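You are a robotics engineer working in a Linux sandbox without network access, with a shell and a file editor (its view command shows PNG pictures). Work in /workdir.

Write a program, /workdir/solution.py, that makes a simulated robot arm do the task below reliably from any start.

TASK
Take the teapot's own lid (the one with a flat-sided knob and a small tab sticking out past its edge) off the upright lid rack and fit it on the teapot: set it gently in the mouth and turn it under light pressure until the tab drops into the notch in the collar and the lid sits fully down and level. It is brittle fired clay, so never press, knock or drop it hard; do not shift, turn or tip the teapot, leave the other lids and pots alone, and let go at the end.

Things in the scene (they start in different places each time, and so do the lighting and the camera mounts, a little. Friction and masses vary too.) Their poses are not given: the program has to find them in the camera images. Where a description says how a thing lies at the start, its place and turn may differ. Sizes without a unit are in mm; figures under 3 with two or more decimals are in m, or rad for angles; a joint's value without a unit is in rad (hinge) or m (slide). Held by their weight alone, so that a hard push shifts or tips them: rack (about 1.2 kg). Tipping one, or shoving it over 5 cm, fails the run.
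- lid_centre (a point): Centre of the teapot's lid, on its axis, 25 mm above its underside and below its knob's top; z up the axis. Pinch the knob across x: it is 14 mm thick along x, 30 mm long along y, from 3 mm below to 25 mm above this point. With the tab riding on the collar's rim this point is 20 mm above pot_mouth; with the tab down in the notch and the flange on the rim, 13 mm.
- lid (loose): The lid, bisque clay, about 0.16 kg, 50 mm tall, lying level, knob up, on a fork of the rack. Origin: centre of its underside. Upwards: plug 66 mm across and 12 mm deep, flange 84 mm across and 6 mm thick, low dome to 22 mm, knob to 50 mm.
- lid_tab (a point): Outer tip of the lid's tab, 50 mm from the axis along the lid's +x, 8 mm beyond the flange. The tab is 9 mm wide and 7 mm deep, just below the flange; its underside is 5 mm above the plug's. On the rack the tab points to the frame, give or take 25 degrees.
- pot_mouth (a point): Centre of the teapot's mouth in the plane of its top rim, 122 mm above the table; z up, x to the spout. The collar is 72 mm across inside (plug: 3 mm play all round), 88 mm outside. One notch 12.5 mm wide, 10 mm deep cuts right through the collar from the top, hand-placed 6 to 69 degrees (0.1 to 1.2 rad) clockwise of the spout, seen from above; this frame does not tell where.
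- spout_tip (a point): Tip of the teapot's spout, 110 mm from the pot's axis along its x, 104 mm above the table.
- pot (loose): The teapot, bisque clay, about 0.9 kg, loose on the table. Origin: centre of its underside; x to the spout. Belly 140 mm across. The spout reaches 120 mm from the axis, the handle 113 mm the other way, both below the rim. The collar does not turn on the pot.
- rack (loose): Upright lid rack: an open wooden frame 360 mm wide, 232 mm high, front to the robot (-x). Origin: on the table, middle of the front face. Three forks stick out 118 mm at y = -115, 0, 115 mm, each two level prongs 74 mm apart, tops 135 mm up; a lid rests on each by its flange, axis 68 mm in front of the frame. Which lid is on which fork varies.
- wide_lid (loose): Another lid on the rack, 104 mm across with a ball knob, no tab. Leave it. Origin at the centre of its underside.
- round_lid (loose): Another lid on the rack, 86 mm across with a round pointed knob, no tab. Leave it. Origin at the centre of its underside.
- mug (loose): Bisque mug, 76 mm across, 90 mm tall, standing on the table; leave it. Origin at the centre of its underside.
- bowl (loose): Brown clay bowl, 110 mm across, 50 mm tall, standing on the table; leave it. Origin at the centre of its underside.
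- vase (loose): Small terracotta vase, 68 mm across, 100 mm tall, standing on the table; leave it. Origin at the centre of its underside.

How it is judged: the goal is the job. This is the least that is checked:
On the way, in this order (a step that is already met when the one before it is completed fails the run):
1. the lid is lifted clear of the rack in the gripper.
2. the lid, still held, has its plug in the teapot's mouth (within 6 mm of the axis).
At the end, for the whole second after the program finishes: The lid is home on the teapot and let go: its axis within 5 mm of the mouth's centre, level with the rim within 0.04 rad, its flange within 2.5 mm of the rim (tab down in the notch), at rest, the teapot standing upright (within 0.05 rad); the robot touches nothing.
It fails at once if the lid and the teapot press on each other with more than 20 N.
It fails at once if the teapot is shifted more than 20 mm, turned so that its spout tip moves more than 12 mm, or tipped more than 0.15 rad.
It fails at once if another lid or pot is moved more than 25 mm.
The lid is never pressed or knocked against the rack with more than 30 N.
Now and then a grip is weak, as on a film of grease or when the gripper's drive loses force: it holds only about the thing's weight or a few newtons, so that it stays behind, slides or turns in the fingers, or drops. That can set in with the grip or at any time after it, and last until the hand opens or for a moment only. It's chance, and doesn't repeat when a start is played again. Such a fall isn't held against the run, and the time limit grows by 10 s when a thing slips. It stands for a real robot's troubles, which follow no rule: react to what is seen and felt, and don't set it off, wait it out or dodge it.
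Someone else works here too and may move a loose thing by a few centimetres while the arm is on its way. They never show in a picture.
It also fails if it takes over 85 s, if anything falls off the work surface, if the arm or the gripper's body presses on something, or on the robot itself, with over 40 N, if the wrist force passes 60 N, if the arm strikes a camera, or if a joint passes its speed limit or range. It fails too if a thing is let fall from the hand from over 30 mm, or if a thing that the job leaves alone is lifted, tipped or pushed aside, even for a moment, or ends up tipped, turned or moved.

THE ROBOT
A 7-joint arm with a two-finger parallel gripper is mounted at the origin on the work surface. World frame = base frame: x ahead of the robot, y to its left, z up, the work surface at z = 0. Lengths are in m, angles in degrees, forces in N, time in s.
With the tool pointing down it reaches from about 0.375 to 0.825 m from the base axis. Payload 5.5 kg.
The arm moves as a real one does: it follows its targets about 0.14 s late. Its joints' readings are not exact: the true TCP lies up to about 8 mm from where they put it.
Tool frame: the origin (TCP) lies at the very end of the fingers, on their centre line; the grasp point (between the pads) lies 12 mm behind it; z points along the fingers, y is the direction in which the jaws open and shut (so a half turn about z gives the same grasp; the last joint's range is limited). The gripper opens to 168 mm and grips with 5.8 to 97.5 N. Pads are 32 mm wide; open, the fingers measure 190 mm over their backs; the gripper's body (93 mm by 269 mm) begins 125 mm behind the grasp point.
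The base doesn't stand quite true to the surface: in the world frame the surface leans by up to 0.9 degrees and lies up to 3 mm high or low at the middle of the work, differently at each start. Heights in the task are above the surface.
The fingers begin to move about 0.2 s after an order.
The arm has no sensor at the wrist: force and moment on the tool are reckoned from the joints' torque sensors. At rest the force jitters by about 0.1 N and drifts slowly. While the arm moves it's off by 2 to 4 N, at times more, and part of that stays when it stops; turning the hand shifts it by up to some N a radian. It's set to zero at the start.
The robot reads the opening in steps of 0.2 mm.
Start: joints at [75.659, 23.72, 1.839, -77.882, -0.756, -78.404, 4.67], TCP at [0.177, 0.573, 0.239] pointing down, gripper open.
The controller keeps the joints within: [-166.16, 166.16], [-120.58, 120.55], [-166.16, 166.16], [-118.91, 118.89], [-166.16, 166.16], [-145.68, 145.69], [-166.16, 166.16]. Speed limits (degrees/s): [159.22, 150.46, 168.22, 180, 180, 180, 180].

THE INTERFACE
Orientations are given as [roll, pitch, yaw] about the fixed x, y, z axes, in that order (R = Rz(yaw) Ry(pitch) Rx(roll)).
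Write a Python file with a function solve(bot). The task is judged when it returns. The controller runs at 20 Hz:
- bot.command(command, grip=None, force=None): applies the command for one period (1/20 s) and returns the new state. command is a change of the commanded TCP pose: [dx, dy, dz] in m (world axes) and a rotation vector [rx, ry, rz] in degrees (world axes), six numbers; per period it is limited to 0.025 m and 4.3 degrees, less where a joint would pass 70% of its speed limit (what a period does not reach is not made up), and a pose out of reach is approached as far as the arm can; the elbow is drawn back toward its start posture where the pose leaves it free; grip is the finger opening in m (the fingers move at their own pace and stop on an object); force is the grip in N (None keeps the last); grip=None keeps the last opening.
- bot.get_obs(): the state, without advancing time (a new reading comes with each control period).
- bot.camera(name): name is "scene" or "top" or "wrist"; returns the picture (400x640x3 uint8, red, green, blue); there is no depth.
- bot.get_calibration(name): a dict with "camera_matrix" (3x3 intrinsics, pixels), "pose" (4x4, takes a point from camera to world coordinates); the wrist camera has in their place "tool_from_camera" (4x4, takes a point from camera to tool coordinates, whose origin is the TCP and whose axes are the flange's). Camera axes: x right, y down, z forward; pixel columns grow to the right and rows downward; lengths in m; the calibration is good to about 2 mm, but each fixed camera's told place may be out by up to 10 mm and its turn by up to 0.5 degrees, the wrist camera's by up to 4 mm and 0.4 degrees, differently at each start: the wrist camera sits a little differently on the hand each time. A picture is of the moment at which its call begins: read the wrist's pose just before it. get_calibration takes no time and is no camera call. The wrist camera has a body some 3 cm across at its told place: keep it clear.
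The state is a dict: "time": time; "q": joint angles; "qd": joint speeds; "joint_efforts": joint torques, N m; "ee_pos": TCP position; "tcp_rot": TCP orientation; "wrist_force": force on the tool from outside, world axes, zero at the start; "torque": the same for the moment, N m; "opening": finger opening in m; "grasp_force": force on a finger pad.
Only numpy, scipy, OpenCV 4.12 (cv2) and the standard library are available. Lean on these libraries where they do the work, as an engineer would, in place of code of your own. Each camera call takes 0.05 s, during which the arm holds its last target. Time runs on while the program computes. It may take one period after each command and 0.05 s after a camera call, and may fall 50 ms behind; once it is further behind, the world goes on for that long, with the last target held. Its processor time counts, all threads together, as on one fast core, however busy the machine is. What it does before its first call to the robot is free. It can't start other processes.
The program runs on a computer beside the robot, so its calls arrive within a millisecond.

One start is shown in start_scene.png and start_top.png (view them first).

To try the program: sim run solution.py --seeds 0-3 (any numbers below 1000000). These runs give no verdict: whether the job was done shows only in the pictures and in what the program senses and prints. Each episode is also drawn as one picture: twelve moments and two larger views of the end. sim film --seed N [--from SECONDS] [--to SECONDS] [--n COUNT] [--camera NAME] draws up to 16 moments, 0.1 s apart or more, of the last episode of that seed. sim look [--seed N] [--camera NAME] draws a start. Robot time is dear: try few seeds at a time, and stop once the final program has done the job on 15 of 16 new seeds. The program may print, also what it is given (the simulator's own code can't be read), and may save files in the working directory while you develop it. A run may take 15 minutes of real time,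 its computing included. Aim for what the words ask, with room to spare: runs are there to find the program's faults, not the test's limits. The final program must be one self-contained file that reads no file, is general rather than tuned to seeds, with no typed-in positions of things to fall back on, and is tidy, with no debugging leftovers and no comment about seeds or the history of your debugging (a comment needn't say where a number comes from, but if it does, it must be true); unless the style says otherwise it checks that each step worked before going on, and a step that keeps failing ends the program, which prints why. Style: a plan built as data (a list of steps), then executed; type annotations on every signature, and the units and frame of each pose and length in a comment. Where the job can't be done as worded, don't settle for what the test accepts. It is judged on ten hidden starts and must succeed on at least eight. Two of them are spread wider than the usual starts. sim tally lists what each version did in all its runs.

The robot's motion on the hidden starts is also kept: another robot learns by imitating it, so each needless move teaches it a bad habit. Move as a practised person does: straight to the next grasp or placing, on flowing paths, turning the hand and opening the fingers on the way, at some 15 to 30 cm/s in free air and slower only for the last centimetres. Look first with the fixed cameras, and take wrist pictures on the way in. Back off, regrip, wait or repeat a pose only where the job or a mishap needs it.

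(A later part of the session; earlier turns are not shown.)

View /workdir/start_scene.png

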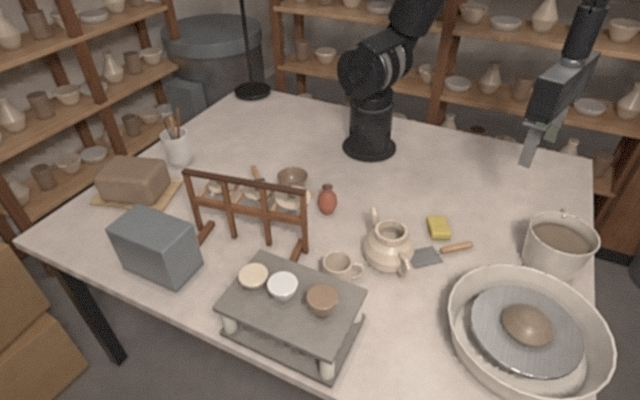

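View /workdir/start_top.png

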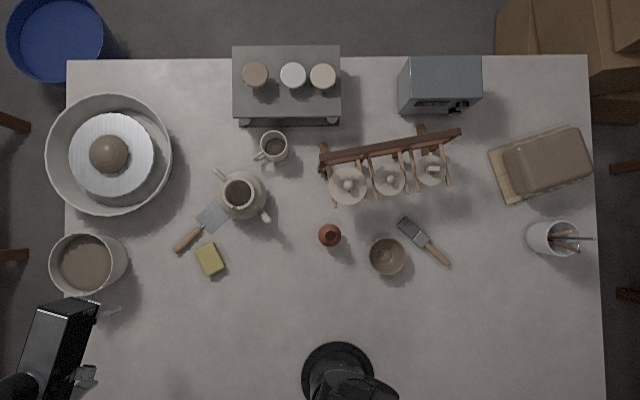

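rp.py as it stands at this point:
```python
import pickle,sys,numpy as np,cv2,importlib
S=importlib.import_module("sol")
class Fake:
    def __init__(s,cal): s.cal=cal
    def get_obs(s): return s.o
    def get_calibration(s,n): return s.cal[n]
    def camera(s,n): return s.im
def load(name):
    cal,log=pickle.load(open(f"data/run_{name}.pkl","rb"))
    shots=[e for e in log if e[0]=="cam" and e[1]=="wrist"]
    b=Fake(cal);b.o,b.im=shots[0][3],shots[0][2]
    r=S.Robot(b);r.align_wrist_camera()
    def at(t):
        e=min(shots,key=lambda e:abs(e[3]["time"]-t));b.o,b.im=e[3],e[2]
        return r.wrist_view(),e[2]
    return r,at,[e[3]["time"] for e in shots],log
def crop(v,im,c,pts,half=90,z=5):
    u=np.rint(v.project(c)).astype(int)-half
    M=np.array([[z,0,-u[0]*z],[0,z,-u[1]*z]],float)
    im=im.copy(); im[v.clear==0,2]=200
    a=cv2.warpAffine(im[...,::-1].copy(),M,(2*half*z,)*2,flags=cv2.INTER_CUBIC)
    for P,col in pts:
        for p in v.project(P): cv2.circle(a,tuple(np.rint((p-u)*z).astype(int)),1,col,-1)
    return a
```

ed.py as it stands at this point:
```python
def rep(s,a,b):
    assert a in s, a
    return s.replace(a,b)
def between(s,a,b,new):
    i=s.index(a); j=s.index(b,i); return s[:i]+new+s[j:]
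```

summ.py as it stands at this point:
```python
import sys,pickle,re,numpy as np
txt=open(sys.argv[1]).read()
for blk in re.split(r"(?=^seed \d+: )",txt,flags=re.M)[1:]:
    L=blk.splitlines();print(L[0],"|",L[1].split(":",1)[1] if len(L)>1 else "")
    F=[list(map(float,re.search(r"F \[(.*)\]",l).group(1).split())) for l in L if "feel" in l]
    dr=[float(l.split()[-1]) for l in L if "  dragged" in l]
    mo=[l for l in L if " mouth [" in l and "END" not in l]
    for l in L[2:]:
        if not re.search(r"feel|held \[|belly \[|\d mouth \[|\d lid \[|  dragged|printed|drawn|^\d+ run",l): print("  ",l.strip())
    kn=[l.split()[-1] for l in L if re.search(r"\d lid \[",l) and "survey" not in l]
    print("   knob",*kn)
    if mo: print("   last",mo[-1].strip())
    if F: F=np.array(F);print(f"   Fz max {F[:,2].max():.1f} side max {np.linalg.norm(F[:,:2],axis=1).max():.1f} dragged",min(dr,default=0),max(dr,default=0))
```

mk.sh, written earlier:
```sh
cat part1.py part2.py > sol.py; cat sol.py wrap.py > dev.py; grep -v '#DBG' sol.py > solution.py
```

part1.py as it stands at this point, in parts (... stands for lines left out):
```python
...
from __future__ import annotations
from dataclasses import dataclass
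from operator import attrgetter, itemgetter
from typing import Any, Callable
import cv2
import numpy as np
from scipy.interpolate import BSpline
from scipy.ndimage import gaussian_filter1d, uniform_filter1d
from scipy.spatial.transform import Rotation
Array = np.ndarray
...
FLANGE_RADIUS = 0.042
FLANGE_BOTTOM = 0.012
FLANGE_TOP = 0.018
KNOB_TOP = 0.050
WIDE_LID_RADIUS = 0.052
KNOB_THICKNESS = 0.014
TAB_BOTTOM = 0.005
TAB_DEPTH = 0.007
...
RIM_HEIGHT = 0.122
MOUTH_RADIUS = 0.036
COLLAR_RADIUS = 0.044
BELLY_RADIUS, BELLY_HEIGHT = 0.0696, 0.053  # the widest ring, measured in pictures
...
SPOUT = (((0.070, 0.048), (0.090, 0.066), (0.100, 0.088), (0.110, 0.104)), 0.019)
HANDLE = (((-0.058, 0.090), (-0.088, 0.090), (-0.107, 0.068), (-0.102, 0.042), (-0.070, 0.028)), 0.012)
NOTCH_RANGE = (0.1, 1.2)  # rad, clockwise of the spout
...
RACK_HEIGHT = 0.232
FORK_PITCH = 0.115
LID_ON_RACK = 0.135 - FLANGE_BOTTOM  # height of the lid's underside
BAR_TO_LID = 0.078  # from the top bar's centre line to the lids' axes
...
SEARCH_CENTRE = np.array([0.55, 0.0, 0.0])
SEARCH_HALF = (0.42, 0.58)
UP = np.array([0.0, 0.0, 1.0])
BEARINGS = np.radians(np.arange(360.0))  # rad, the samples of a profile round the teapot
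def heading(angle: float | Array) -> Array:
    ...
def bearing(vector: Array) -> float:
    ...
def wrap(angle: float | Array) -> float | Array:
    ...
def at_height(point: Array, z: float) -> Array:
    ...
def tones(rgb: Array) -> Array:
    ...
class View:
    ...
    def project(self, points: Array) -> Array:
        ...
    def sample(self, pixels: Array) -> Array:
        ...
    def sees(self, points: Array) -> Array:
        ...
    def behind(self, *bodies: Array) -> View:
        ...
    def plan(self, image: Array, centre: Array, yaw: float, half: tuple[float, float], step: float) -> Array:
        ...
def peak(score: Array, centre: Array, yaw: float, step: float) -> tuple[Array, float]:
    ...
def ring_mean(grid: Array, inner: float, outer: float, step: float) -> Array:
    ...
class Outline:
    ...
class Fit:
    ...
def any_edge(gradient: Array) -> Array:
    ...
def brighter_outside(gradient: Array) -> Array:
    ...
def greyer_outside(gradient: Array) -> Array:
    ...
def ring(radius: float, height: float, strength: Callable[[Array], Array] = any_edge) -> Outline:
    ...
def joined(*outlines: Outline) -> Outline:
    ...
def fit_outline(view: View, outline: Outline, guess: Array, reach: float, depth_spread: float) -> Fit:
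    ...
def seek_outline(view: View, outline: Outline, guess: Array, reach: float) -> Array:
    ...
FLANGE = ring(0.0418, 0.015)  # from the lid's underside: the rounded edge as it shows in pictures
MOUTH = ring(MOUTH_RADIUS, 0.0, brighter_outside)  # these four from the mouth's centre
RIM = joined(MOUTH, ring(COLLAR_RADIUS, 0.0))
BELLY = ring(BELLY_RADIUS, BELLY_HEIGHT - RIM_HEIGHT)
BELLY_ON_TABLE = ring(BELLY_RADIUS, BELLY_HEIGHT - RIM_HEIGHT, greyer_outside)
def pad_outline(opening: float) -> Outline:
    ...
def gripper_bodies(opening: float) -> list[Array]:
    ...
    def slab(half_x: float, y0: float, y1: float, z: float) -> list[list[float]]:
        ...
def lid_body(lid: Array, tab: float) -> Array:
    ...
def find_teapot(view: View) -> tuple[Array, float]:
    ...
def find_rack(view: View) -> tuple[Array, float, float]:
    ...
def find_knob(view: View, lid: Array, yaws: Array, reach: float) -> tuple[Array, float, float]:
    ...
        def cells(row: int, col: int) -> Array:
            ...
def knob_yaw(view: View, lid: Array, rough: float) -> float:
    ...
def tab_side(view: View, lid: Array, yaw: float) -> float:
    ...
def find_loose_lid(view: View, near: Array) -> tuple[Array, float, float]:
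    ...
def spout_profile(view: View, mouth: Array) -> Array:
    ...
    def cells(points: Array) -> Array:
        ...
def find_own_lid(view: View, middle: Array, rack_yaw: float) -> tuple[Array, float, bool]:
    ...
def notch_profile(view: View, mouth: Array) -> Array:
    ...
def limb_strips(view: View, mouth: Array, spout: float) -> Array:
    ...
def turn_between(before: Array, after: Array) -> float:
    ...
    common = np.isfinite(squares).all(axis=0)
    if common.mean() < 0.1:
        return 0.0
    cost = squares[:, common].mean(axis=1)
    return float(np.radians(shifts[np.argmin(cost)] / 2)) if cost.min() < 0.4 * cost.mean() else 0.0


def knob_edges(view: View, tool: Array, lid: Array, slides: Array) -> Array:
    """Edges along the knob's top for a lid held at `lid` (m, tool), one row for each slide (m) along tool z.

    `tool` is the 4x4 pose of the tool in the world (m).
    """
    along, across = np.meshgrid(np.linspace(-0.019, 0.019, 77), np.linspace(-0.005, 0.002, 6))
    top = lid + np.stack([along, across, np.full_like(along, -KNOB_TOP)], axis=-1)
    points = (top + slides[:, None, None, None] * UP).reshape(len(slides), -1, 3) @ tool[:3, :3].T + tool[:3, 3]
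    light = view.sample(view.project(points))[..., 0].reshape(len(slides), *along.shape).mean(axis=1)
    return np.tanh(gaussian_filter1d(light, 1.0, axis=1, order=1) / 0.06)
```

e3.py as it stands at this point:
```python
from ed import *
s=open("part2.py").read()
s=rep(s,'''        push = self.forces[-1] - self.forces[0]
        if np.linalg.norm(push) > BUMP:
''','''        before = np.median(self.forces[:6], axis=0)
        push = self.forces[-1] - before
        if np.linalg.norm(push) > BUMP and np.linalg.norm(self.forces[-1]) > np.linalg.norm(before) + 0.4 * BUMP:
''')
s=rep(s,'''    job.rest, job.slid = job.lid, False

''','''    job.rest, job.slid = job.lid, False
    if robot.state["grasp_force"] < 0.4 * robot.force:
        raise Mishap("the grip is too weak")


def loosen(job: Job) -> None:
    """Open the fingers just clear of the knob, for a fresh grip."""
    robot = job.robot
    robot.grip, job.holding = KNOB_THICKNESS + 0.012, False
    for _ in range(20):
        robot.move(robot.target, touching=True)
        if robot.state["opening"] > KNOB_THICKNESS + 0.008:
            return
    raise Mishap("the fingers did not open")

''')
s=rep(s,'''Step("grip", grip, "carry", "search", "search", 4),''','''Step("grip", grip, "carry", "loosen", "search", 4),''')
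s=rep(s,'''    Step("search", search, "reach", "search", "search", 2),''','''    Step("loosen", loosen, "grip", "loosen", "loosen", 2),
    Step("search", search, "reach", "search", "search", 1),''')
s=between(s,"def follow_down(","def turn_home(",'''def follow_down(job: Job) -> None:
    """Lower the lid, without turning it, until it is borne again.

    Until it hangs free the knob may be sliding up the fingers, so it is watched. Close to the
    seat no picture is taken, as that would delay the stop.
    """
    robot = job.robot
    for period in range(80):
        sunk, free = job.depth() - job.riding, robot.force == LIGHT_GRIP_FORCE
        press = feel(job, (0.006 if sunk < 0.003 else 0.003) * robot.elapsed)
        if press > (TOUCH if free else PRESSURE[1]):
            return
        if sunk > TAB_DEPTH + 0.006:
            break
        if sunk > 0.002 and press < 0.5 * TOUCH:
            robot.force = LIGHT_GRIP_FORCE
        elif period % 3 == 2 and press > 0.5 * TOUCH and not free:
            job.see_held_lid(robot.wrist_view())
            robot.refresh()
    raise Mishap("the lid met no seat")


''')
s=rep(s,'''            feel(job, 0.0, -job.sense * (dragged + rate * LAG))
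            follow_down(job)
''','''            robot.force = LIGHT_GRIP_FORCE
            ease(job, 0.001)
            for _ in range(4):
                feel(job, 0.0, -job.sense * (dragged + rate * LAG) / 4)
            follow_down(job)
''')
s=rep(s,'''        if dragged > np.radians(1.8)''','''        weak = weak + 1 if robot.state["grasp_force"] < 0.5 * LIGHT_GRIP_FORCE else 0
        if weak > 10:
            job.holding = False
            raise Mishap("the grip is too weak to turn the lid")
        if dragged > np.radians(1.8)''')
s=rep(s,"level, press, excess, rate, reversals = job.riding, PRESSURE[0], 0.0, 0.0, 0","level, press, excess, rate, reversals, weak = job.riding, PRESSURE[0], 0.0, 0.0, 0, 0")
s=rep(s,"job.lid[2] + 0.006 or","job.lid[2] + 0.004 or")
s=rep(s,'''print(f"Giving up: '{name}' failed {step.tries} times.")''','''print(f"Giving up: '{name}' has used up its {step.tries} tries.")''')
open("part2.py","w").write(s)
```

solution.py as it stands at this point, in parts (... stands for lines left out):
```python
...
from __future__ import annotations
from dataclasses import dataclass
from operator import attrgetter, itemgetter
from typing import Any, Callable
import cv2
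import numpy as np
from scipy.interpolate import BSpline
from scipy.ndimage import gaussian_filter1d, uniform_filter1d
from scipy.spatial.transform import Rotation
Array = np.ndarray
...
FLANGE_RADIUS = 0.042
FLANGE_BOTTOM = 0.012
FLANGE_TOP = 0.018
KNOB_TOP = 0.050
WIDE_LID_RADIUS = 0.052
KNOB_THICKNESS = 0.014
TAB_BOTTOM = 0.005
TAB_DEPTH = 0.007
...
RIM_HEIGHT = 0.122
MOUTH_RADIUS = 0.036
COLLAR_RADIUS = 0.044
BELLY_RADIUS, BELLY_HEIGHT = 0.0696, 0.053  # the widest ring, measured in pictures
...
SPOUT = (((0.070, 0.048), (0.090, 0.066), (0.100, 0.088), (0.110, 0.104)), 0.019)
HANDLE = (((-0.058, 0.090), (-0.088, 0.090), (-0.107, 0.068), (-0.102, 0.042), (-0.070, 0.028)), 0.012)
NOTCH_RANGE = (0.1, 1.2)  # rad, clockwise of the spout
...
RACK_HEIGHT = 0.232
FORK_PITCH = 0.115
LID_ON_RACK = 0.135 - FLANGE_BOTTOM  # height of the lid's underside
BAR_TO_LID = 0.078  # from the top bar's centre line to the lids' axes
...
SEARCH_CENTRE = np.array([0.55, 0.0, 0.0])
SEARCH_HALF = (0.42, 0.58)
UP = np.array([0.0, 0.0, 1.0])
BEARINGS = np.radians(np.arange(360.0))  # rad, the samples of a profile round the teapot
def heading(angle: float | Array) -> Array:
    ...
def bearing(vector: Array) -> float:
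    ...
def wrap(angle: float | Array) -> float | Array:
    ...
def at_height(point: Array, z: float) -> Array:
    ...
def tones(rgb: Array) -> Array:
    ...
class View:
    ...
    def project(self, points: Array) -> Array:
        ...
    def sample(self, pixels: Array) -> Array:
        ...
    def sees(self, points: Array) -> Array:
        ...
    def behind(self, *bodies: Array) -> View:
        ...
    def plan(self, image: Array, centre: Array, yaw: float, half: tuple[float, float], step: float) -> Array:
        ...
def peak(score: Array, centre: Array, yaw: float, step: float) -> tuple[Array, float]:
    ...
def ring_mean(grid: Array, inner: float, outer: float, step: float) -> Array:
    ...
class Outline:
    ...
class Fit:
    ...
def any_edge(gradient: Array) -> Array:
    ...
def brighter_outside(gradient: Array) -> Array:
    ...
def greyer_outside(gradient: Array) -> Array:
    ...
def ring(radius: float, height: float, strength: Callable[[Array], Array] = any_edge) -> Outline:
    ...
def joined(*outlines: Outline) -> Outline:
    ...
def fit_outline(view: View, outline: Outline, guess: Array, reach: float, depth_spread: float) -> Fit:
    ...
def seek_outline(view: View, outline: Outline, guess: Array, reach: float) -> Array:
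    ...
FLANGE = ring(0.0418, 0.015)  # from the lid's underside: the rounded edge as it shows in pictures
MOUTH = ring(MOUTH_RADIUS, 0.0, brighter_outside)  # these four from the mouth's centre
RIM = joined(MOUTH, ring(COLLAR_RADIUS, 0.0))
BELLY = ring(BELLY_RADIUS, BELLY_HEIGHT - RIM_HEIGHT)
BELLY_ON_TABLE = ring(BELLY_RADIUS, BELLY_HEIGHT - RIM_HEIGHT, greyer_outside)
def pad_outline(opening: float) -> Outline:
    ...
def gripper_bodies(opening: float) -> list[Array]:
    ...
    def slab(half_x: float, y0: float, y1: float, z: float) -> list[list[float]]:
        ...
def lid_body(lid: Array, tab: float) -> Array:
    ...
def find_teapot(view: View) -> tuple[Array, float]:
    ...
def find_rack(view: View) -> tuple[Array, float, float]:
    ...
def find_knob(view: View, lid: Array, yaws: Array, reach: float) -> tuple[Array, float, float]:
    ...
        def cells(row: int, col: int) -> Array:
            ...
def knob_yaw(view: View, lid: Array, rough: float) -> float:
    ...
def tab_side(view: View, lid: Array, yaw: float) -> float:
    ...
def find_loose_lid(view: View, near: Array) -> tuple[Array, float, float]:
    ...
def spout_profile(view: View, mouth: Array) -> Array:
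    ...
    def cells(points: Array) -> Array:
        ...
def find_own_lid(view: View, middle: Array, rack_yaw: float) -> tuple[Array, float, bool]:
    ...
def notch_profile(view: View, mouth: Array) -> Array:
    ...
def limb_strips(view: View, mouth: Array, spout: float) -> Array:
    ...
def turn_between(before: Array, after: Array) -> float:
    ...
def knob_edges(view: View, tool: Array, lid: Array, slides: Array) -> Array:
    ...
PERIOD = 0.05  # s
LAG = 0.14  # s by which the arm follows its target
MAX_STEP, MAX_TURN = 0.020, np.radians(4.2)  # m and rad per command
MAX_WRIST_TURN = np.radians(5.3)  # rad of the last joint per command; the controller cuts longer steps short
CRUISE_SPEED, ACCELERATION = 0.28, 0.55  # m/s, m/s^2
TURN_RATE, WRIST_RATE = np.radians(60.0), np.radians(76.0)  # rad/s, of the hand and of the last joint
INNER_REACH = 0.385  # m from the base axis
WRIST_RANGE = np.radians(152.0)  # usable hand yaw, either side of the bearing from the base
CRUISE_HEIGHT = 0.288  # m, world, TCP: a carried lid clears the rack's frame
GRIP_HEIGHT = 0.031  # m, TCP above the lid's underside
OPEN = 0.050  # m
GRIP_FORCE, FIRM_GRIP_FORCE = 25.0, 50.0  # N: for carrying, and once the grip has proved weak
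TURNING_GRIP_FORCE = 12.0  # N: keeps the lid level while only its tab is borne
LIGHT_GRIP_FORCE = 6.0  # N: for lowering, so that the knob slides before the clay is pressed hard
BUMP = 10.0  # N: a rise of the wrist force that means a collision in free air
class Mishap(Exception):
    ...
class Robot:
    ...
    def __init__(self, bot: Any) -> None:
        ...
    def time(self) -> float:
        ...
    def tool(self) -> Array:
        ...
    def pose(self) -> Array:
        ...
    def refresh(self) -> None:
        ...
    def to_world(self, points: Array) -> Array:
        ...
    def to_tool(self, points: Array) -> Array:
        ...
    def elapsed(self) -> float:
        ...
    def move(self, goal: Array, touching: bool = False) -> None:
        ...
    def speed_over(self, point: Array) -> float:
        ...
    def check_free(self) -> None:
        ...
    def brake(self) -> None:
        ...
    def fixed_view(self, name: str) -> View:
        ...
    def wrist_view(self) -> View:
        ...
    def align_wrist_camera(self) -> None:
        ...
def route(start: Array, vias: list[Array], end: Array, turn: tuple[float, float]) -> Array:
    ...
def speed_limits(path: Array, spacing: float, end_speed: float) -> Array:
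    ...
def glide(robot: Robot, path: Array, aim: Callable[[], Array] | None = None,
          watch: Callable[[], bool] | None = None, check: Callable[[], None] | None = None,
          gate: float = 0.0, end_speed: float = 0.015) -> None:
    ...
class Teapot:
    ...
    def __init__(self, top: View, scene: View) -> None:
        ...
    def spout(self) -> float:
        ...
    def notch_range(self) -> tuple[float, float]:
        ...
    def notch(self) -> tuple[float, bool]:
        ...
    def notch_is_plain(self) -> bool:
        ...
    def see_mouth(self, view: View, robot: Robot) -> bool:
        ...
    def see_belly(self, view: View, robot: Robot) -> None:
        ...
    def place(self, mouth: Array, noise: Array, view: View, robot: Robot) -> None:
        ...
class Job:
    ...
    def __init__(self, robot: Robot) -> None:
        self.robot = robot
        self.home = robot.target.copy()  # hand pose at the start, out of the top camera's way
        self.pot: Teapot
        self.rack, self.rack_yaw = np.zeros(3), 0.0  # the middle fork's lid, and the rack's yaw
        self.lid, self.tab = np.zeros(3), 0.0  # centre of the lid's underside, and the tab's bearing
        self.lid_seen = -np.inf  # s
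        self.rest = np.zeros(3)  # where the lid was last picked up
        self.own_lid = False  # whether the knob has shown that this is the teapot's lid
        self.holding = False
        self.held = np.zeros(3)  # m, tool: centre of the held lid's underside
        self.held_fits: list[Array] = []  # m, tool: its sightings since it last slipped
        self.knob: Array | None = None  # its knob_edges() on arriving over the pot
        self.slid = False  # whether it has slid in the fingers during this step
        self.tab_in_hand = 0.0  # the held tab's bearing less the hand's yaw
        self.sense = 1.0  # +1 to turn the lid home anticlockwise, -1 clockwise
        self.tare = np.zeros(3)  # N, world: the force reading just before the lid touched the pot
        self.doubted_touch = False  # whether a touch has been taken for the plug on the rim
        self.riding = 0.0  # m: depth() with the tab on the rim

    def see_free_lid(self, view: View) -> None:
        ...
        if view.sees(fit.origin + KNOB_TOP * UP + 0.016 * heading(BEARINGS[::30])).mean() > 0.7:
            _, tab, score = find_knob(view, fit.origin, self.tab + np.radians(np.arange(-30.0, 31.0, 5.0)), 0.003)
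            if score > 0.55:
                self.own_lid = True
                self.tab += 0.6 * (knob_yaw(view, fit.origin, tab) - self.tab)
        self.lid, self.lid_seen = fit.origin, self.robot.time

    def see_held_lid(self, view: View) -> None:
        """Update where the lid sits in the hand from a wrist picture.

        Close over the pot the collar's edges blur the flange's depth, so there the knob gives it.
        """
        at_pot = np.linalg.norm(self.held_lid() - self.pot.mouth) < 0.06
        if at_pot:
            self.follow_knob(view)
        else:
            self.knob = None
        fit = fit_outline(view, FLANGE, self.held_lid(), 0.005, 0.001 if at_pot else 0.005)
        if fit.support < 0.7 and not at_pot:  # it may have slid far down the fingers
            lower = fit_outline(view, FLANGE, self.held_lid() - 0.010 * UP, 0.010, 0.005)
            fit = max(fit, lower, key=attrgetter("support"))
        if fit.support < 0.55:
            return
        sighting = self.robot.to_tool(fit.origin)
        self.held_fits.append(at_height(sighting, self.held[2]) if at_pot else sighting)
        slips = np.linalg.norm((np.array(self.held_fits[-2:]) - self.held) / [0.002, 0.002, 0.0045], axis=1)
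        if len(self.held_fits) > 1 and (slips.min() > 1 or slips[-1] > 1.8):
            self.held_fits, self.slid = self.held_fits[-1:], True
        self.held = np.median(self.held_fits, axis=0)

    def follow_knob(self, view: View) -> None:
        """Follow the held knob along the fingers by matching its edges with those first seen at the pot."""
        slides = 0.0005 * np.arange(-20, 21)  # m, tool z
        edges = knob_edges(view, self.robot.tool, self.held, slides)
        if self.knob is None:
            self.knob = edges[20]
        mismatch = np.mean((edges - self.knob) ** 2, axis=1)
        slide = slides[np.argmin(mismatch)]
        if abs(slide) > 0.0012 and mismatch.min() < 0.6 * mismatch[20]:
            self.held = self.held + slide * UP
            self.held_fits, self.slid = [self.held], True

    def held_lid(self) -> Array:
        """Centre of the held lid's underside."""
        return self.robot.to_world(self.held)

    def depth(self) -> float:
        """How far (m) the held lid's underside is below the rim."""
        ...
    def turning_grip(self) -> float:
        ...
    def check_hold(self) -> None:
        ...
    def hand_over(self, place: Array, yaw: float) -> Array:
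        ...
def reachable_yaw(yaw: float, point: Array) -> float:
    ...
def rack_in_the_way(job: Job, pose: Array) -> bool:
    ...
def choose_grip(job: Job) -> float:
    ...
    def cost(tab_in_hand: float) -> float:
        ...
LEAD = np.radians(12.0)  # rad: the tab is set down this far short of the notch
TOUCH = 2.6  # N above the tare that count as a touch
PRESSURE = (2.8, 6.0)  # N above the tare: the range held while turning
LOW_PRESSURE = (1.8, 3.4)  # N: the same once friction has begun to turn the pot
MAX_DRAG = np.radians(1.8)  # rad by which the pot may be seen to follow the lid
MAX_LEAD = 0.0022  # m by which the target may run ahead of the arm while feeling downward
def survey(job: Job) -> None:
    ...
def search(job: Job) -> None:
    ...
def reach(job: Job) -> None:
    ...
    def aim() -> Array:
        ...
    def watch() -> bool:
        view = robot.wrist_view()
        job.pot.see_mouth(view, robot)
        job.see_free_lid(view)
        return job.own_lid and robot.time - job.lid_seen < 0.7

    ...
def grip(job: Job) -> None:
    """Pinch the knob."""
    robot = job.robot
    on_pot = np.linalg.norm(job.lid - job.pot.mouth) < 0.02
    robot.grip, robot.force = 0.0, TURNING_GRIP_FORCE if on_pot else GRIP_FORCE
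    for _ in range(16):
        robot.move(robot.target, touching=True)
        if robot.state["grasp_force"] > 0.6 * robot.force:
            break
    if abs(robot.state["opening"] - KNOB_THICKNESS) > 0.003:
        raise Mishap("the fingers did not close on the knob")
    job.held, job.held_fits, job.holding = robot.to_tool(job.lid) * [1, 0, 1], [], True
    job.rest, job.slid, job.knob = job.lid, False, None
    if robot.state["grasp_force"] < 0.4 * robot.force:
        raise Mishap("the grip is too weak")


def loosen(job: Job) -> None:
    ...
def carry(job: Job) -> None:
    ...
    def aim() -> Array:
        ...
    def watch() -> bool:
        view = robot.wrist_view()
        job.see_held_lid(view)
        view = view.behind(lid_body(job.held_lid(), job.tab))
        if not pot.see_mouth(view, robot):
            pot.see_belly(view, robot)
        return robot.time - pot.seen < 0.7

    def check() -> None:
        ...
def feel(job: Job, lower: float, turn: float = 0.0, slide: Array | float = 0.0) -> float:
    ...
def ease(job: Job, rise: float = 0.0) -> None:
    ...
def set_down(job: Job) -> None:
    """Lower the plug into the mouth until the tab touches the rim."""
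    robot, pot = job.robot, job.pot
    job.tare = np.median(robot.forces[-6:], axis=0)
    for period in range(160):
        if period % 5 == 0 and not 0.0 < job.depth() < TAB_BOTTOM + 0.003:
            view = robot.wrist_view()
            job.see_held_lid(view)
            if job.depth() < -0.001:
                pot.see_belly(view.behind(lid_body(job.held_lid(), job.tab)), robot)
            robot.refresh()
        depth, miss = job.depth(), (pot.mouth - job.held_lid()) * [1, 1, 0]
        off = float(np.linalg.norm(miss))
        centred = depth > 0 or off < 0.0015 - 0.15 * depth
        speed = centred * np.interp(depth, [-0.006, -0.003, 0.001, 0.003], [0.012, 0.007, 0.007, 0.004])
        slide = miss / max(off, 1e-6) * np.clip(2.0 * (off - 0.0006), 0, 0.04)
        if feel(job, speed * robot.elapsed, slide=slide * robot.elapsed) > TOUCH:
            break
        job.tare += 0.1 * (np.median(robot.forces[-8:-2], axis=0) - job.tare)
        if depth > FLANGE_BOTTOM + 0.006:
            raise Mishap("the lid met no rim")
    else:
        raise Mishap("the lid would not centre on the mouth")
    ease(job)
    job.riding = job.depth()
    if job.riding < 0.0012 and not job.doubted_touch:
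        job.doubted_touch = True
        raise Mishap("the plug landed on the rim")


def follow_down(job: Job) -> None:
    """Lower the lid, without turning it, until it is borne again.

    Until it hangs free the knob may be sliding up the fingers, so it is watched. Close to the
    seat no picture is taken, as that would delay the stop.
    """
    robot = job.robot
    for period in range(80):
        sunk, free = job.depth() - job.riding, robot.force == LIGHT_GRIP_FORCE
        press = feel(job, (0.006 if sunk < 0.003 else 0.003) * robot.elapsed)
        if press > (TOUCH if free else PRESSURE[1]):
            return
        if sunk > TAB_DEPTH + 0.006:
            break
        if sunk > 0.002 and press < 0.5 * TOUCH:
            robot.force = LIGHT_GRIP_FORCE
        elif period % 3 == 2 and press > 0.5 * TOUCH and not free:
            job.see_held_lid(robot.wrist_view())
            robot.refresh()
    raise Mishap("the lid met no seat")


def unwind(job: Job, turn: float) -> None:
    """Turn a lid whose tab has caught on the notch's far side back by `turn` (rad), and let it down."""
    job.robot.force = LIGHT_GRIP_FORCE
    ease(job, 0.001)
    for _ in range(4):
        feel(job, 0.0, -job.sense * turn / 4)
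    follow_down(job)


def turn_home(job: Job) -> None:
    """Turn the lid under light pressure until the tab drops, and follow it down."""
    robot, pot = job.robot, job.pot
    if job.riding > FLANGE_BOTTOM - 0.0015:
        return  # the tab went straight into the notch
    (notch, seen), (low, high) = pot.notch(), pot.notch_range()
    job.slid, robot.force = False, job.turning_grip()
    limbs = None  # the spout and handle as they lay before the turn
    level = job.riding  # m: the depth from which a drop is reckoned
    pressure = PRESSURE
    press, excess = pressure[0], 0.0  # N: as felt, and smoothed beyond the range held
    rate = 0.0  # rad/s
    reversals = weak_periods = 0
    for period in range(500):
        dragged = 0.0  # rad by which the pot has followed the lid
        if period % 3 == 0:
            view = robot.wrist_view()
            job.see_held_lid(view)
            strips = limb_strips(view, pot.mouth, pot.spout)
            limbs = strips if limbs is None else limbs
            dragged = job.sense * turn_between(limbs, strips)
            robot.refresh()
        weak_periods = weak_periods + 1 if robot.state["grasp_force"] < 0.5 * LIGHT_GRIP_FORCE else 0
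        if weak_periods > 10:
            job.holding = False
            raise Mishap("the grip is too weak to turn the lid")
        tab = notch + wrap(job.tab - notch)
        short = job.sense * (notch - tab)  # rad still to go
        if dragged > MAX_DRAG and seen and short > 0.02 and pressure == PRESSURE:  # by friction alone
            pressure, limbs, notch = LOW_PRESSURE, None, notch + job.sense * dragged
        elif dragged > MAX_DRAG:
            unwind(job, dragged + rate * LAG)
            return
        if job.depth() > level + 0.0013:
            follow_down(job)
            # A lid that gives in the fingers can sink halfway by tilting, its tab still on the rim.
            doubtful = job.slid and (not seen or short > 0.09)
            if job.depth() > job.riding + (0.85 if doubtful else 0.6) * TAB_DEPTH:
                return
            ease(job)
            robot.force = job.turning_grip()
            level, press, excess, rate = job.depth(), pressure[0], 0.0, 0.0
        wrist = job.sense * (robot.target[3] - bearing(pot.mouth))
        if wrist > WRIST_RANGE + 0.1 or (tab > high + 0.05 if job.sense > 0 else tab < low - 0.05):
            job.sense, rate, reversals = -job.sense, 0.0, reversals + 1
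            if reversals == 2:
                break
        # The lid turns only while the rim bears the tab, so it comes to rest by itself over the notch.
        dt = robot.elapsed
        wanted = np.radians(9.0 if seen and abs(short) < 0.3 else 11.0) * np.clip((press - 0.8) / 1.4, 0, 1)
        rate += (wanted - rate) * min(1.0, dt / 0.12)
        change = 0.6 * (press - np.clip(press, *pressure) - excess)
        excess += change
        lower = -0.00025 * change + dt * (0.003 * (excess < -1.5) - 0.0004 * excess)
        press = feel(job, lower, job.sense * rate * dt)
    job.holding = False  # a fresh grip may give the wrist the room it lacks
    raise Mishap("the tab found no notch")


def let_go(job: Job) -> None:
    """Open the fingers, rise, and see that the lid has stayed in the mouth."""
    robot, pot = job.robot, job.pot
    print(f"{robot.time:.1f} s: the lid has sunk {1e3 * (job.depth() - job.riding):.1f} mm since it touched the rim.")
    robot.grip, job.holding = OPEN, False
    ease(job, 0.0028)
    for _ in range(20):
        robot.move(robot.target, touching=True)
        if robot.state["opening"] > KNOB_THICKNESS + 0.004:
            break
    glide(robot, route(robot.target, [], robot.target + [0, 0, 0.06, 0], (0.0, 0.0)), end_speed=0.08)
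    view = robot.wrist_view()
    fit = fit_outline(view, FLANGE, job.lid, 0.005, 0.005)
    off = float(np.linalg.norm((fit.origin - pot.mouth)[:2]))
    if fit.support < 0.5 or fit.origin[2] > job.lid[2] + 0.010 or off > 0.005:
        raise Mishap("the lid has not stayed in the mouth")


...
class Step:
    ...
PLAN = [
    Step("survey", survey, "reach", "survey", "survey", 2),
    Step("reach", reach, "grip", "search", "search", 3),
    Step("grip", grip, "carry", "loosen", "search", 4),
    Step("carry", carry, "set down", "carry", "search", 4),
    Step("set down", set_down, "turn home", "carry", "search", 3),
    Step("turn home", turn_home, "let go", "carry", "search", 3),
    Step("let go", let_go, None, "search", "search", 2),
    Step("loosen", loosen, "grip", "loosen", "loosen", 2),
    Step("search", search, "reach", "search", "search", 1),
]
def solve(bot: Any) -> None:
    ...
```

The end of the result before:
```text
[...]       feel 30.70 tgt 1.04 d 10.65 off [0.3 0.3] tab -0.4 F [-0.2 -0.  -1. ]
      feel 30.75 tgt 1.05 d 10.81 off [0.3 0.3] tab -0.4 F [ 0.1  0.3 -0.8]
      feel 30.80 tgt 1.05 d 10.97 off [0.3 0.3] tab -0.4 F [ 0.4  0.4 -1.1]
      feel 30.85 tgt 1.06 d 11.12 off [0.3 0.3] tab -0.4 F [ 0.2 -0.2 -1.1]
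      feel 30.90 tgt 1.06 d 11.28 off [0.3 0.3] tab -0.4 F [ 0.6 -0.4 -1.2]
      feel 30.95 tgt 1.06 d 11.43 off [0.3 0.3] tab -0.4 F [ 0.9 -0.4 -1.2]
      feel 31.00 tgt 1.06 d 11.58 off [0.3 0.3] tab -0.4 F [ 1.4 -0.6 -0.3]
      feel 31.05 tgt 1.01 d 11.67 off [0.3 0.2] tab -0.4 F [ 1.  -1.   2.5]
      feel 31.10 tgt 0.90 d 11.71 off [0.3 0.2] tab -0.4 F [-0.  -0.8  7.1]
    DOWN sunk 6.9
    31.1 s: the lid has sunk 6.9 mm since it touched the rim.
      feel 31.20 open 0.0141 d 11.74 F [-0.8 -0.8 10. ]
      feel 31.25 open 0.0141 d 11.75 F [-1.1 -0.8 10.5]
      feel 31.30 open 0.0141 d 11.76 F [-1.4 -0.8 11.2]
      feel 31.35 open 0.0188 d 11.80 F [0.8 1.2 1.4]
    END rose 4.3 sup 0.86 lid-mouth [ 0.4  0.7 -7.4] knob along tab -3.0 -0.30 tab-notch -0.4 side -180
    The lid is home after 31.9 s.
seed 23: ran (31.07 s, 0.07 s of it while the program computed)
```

```bash
cd /workdir && cat > t14.py <<'E'
from rp import *
from sol import *
import glob
np.set_printoptions(precision=1,suppress=True,linewidth=250)
for f in sorted(glob.glob("data/run_*.pkl")):
    n=f[9:15]
    try: r,at,ts,log=load(n)
    except Exception: continue
    held=[e[3] for e in log if e[0]=="cmd" and 0.012<e[3]["opening"]<0.016]
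    m=np.array(held[-1]["ee_pos"]);out=[];h=np.array([0,0,.0305]);sp=[]
    for t in ts:
        v,im=at(t)
        if 0.012<r.state["opening"]<0.0175 and np.linalg.norm(r.pose[:3]-m)<0.072:
            ft=fit_outline(v,FLANGE,r.to_world(h),.005,.0003);out.append(r.to_tool(ft.origin)*1e3);sp.append(ft.support)
        elif out: break
    if out: o=np.array(out);print(n,(o[:,0]-o[0,0])[:34],"x0 %.1f ymax %.1f sup %.2f"%(o[0,0],np.abs(o[:,1]-o[0,1]).max(),min(sp)))
E
python3 t14.py
```

```text
132e28 [0.  0.5 1.  1.  1.  1.  1.  1.  1.  1.  1.  1.  1.  0.9 1.  0.9 0.9 0.7] x0 -0.1 ymax 0.4 sup 0.73
2a1738 [ 0.  -0.1  0.   0.1  0.1  0.1  0.2  0.2  0.2  0.2  0.2  0.2  0.3  0.3  0.3  0.3  0.1  0.1  0.1  0.2  0.2  0.1] x0 -0.3 ymax 0.6 sup 0.88
34438c [0.  0.2 0.4 1.1 1.3 1.5 1.5 1.5 1.6 1.5 1.4 1.4 1.5 1.4 1.3 1.4 1.5 1.6 1.6] x0 -1.8 ymax 0.8 sup 0.69
4a0eb3 [0.  0.2 0.4 0.6 1.4 1.2 1.1 1.2 1.2 1.1 1.3 1.3 1.3 1.4 1.9 1.8 2.  2.  1.5 2.  2.1] x0 -1.1 ymax 1.5 sup 0.64
532473 [0.  0.2 0.2 0.2 0.2 0.2 0.3 0.1 0.2 0.3 0.1 0.3 0.2 0.2 0.2 0.2 0.2] x0 0.3 ymax 0.2 sup 0.92
6026e2 [ 0.  -0.2 -0.1  0.2  0.1  0.3  0.3  0.4  0.4  0.4  0.5  0.3  0.4  0.5  0.4  0.5  0.3] x0 -0.9 ymax 0.4 sup 0.88
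790729 [ 0.   0.   0.1  0.2  0.2  0.2  0.1  0.2  0.1  0.3  0.3  0.3  0.2  0.2  0.1 -0. ] x0 -0.8 ymax 0.3 sup 0.79
7ebf70 [0.  4.1 2.8] x0 0.4 ymax 2.3 sup 0.21
9b27b5 [ 0.  -0.1 -0.2 -0.1 -0.1 -0.1 -0.2 -0.2 -0.2 -0.2 -0.2 -0.2 -0.3 -0.3 -0.3 -0.2 -0.2 -0.2 -0.1 -0.1 -0.1 -0.1 -0.1 -0.1] x0 0.4 ymax 1.0 sup 0.63
b22056 [0.  0.2 1.5 1.6 1.2 1.2 1.2 1.2 1.1 1.1 1.1 1.1 1.1 1.2 1.3 1.3 1.4] x0 -0.3 ymax 1.2 sup 0.66
b7aaa4 [ 0.  -0.3 -0.3 -0.2 -0.2 -0.3 -0.2 -0.2 -0.3 -0.3 -0.2 -0.3 -0.3 -0.2 -0.3 -0.4  1.1] x0 1.0 ymax 1.1 sup 0.58
c93164 [ 0.   0.1  0.3  0.4  0.5  0.4  0.5  0.5  0.5  0.5  0.5  0.5  0.5  0.5  0.6  0.4  0.5 -0.1 -0.7 -0.8 -0.8 -0.9 -1.  -1.  -1.  -1.  -1.  -1.  -1.  -1.1 -1.1 -1.3 -1.3 -1.3] x0 -1.2 ymax 1.8 sup 0.67
ccf207 [ 0.  -0.   0.1  0.2  0.2  0.2  0.2  0.2  0.2  0.2  0.1  0.1 -0.1  0.  -0.1 -0.2 -0.   0.1 -0.  -0.1  0.   0.1  0.1] x0 0.0 ymax 0.4 sup 0.86
d34fd8 [ 0.   0.2 -0.  -0.1 -0.   0.2  0.   0.1  0.1 -0.   0.  -0.2  0.1 -0.1 -0.3 -0.1 -0.1 -0.  -0.   0.4 -0.1 -0.1 -0.6 -1.  -0.9 -1.   0.8  3.3] x0 -0.3 ymax 2.3 sup 0.47
d87116 [ 0.   0.2 -0.   0.   0.  -0.1 -2.  -1.1] x0 -0.8 ymax 1.1 sup 0.61
de8d96 [0.  0.1 0.1 0.1 0.1 0.1 0.1 0.1 0.1 0.1 0.  0.1 0.  0.1 0.1] x0 -0.3 ymax 0.3 sup 0.93
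eff8ba [0.  0.2 0.3 0.6 0.6 0.6 0.7 0.8 0.8 0.9 0.8 0.9 0.8 0.8 0.8] x0 -0.5 ymax 0.4 sup 0.85
f739a0 [0.  0.2 0.2 0.2 0.3 0.3 0.3 0.2 0.2 0.2 0.2 0.2 0.2 0.2 0.2 0.2 0.3 0.2 0.3] x0 -0.4 ymax 0.2 sup 0.97
fa4779 [0.  1.2 1.5 1.5 1.3 1.4 1.5 1.6 1.5 1.5 1.6 1.6 1.6 1.5 1.5 1.6] x0 -0.5 ymax 1.1 sup 0.68
```

```bash
cd /workdir && cat > e8.py <<'E'
from ed import *
a=open("part1.py").read(); s=open("part2.py").read()
a=a[:a.index("\n\ndef knob_edges")]
s=between(s,"    def see_held_lid(","    def held_lid(",'''    def see_held_lid(self, view: View) -> None:
        """Update where the lid sits in the hand from a wrist picture.

        Close over the pot the collar's edges mislead the fit, so there only a gross slip counts.
        """
        if np.linalg.norm(self.held_lid() - self.pot.mouth) < 0.06 and abs(self.held_shift(view)) < 0.0025:
            return
        fit = fit_outline(view, FLANGE, self.held_lid(), 0.005, 0.005)
        if fit.support < 0.7:  # it may have slid far down the fingers
            lower = fit_outline(view, FLANGE, self.held_lid() - 0.010 * UP, 0.010, 0.005)
            fit = max(fit, lower, key=attrgetter("support"))
        print(f"{self.robot.time:.2f} held {(self.robot.to_tool(fit.origin)*1e3).round(1)} sup {fit.support:.2f} open {self.robot.state['opening']:.4f} F {self.robot.state['grasp_force']:.1f}")  #DBG
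        if fit.support < 0.55:
            return
        self.held_fits.append(self.robot.to_tool(fit.origin))
        slips = np.linalg.norm((np.array(self.held_fits[-2:]) - self.held) / [0.002, 0.002, 0.0045], axis=1)
        if len(self.held_fits) > 1 and (slips.min() > 1 or slips[-1] > 1.8):
            print(f"{self.robot.time:.2f} SLID")  #DBG
            self.held_fits, self.slid = self.held_fits[-1:], True
        self.held = np.median(self.held_fits, axis=0)

    def held_shift(self, view: View) -> float:
        """How far (m, tool x) the flange seems to lie from where it is believed to be held.

        The camera looks from the side, so a slide along the fingers shows as about a quarter
        of its length, negative if the knob has been pushed further in.
        """
        fit = fit_outline(view, FLANGE, self.held_lid(), 0.005, 0.0003)
        return float(self.robot.to_tool(fit.origin)[0] - self.held[0])

''')
s=rep(s,'''        self.knob: Array | None = None  # its knob_edges() on arriving over the pot
''','')
s=rep(s,"job.rest, job.slid, job.knob = job.lid, False, None","job.rest, job.slid = job.lid, False")
s=rep(s,"whether it has slid in the fingers during this step","whether it has slid in the fingers since it was gripped")
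s=rep(s,'''        self.riding = 0.0  # m: depth() with the tab on the rim
''','''        self.riding = 0.0  # m: depth() with the tab on the rim
        self.riding_shift = 0.0  # m: held_shift() at that moment
''')
s=rep(s,'''        if period % 5 == 0 and not 0.0 < job.depth() < TAB_BOTTOM + 0.003:
            view = robot.wrist_view()
            job.see_held_lid(view)
            if job.depth() < -0.001:
                pot.see_belly(view.behind(lid_body(job.held_lid(), job.tab)), robot)
''','''        if period % 5 == 0 and job.depth() < -0.001:
            view = robot.wrist_view()
            job.see_held_lid(view)
            pot.see_belly(view.behind(lid_body(job.held_lid(), job.tab)), robot)
''')
s=between(s,"def follow_down(","def unwind(",'''def follow_down(job: Job) -> None:
    """Lower the lid, without turning it, until it is borne again; the grip slackens once it hangs free."""
    robot = job.robot
    for _ in range(80):
        sunk = job.depth() - job.riding
        press = feel(job, (0.006 if sunk < 0.003 else 0.003) * robot.elapsed)
        if press > (TOUCH if robot.force == LIGHT_GRIP_FORCE else PRESSURE[1]):
            return
        if sunk > TAB_DEPTH + 0.006:
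            break
        if sunk > (0.002 if press < 0.5 * TOUCH else 0.0045):
            robot.force = LIGHT_GRIP_FORCE
    job.holding = False
    raise Mishap("the lid met no seat")


''')
s=rep(s,'''    if job.riding > FLANGE_BOTTOM - 0.0015:
        return  # the tab went straight into the notch
''','''    view = robot.wrist_view()
    job.riding_shift = job.held_shift(view)
    limbs = limb_strips(view, pot.mouth, pot.spout)  # the spout and handle as they lie before the turn
    robot.refresh()
    if job.riding > FLANGE_BOTTOM - 0.0015:
        return  # the tab went straight into the notch
''')
s=rep(s,'''    job.slid, robot.force = False, job.turning_grip()
    limbs = None  # the spout and handle as they lay before the turn
''','''    robot.force = job.turning_grip()
''')
s=rep(s,'''        if period % 3 == 0:
            view = robot.wrist_view()
            job.see_held_lid(view)
            strips = limb_strips(view, pot.mouth, pot.spout)
            limbs = strips if limbs is None else limbs
''','''        if period % 3 == 2:
            strips = limb_strips(robot.wrist_view(), pot.mouth, pot.spout)
''')
s=rep(s,"LOW_PRESSURE, None, notch","LOW_PRESSURE, strips, notch")
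s=rep(s,'''            # A lid that gives in the fingers can sink halfway by tilting, its tab still on the rim.
            doubtful = job.slid and (not seen or short > 0.09)
            if job.depth() > job.riding + (0.85 if doubtful else 0.6) * TAB_DEPTH:
''','''            if job.depth() > job.riding + 0.6 * TAB_DEPTH:  # else it only tilted in the fingers
''')
s=rep(s,'''    ease(job, 0.0028)
''','''    ease(job, 0.0028)
    pushed_in = job.riding_shift - job.held_shift(robot.wrist_view())  # the fingers have yet to move
    print(f"PUSHED {pushed_in*1e3:.2f}")  #DBG
''')
s=rep(s,'''    view = robot.wrist_view()
    fit = fit_outline(view, FLANGE, job.lid, 0.005, 0.005)
''','''    if pushed_in > 0.0009:
        raise Mishap("the fingers slid down the knob, so the lid itself may not have sunk")
    view = robot.wrist_view()
    fit = fit_outline(view, FLANGE, job.lid, 0.005, 0.005)
''')
s=rep(s,"Open the fingers, rise, and see that the lid has stayed in the mouth.","Open the fingers and rise; see that the lid sank with the hand and has stayed in the mouth.")
open("part1.py","w").write(a); open("part2.py","w").write(s)
E
python3 e8.py; sh mk.sh; cat > faults.txt <<'E'
FAULTS={"c93164":(lambda o,s:o["time"]>10.9,3,0.0140,True)}
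E
cat dev.py faults.txt > devf.py; sim run devf.py --seeds 20,21,24,25 > out.txt; python3 summ.py out.txt
```

```text
seed 20: ran (15.02 s, 0.07 s of it while the program computed) |  {'wrist_N': 5.58, 'joint_speed': 0.27}
   LOG fa4779
   survey [0.4453 0.2316 0.1204] spout 148 notch 120.24195345227774 True lid [ 0.4848 -0.1047  0.1222] 3.000000000000001 mount [ 0.0688 -0.025  -0.2356]
   TOUCH depth 3.3
   DOWN sunk 6.0
   12.8 s: the lid has sunk 6.0 mm since it touched the rim.
   PUSHED 0.08
   END rose 2.8 sup 0.92 lid-mouth [-0.1  1.  -6.5] knob along tab 1.0 0.33 tab-notch -1.3 side 0
   The lid is home after 13.7 s.
   knob 0.80 0.85 0.84 0.81 0.05 -0.11 0.06 0.27
   last 7.22 mouth [0.4502 0.2459 0.1223] sup 0.90 seen 0.77 notch 119 0.322 w 0.77 -> 119.6 True spout 148
   Fz max 7.0 side max 4.6 dragged -0.5 0.0
seed 21: ran (16.11 s, 0.11 s of it while the program computed) |  {'wrist_N': 4.48, 'joint_speed': 0.5}
   LOG c93164
   survey [0.5093 0.2756 0.1216] spout 272 notch 206.72685297903033 True lid [ 0.5341 -0.2286  0.1228] -32.0 mount [ 0.0672 -0.0257 -0.2361]
   FAULT 10.9083 [0.50271986 0.27067318 0.15282234]
   TOUCH depth 4.6
   DOWN sunk 5.1
   13.7 s: the lid has sunk 5.1 mm since it touched the rim.
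   PUSHED 0.31
   END rose 1.8 sup 0.92 lid-mouth [-0.6  0.5 -7.9] knob along tab -2.0 -0.25 tab-notch 1.3 side -180
   The lid is home after 14.8 s.
   knob 0.84 0.88 0.84 0.86 0.88
   last 7.81 mouth [0.5038 0.2708 0.1244] sup 0.97 seen 0.69 notch 67 0.016 w 0.56 -> 207.9 True spout 272
   Fz max 5.9 side max 2.5 dragged -0.0 -0.0
seed 24: ran (17.02 s, 0.07 s of it while the program computed) |  {'wrist_N': 3.86, 'joint_speed': 0.31}
   LOG 5aadbe
   survey [0.4179 0.3236 0.1211] spout 208 notch 163.8193144409335 True lid [ 0.4894 -0.2213  0.1224] -6.000000000000001 mount [ 0.0673 -0.0217 -0.2388]
   TOUCH depth 4.6
   DOWN sunk 5.7
   14.8 s: the lid has sunk 5.7 mm since it touched the rim.
   PUSHED -0.25
   END rose -3.2 sup 0.98 lid-mouth [  1.6   2.4 -13.5] knob along tab 1.0 0.92 tab-notch 3.1 side 0
   The lid is home after 15.7 s.
   knob 0.89 0.82 0.65 0.54 0.48 0.52
   last 8.72 mouth [0.4292 0.3201 0.127 ] sup 0.94 seen 0.79 notch 165 0.332 w 0.98 -> 164.2 True spout 208
   Fz max 4.1 side max 2.4 dragged 0.0 0.5
seed 25: ran (20.68 s, 0.68 s of it while the program computed) |  {'wrist_N': 6.79, 'joint_speed': 0.4}
   LOG 22cbb2
   survey [0.5001 0.2846 0.1212] spout 4 notch 306.8348528670013 True lid [ 0.5905 -0.274   0.1234] -23.0 mount [ 0.0715 -0.0221 -0.2367]
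   5.5 s, grip: the fingers did not close on the knob
   6.45 search [ 0.5844 -0.1593  0.1273] tab 15 score 0.85
   TOUCH depth 5.4
   DOWN sunk 6.4
   18.5 s: the lid has sunk 6.4 mm since it touched the rim.
   PUSHED 0.16
   END rose -1.3 sup 1.00 lid-mouth [ -0.    0.5 -13.1] knob along tab 1.0 0.16 tab-notch 0.3 side -180
   The lid is home after 19.3 s.
   knob 0.61 0.26 0.17 -0.63 -0.50 0.88 0.88 0.85 0.80 0.82 0.77 0.76 0.68 0.68 0.67 0.71
   last 12.48 mouth [0.5119 0.2957 0.1224] sup 0.84 seen 0.56 notch 50 0.023 w 0.94 -> 305.7 True spout 4
   Fz max 7.3 side max 2.7 dragged -0.0 -0.0
```

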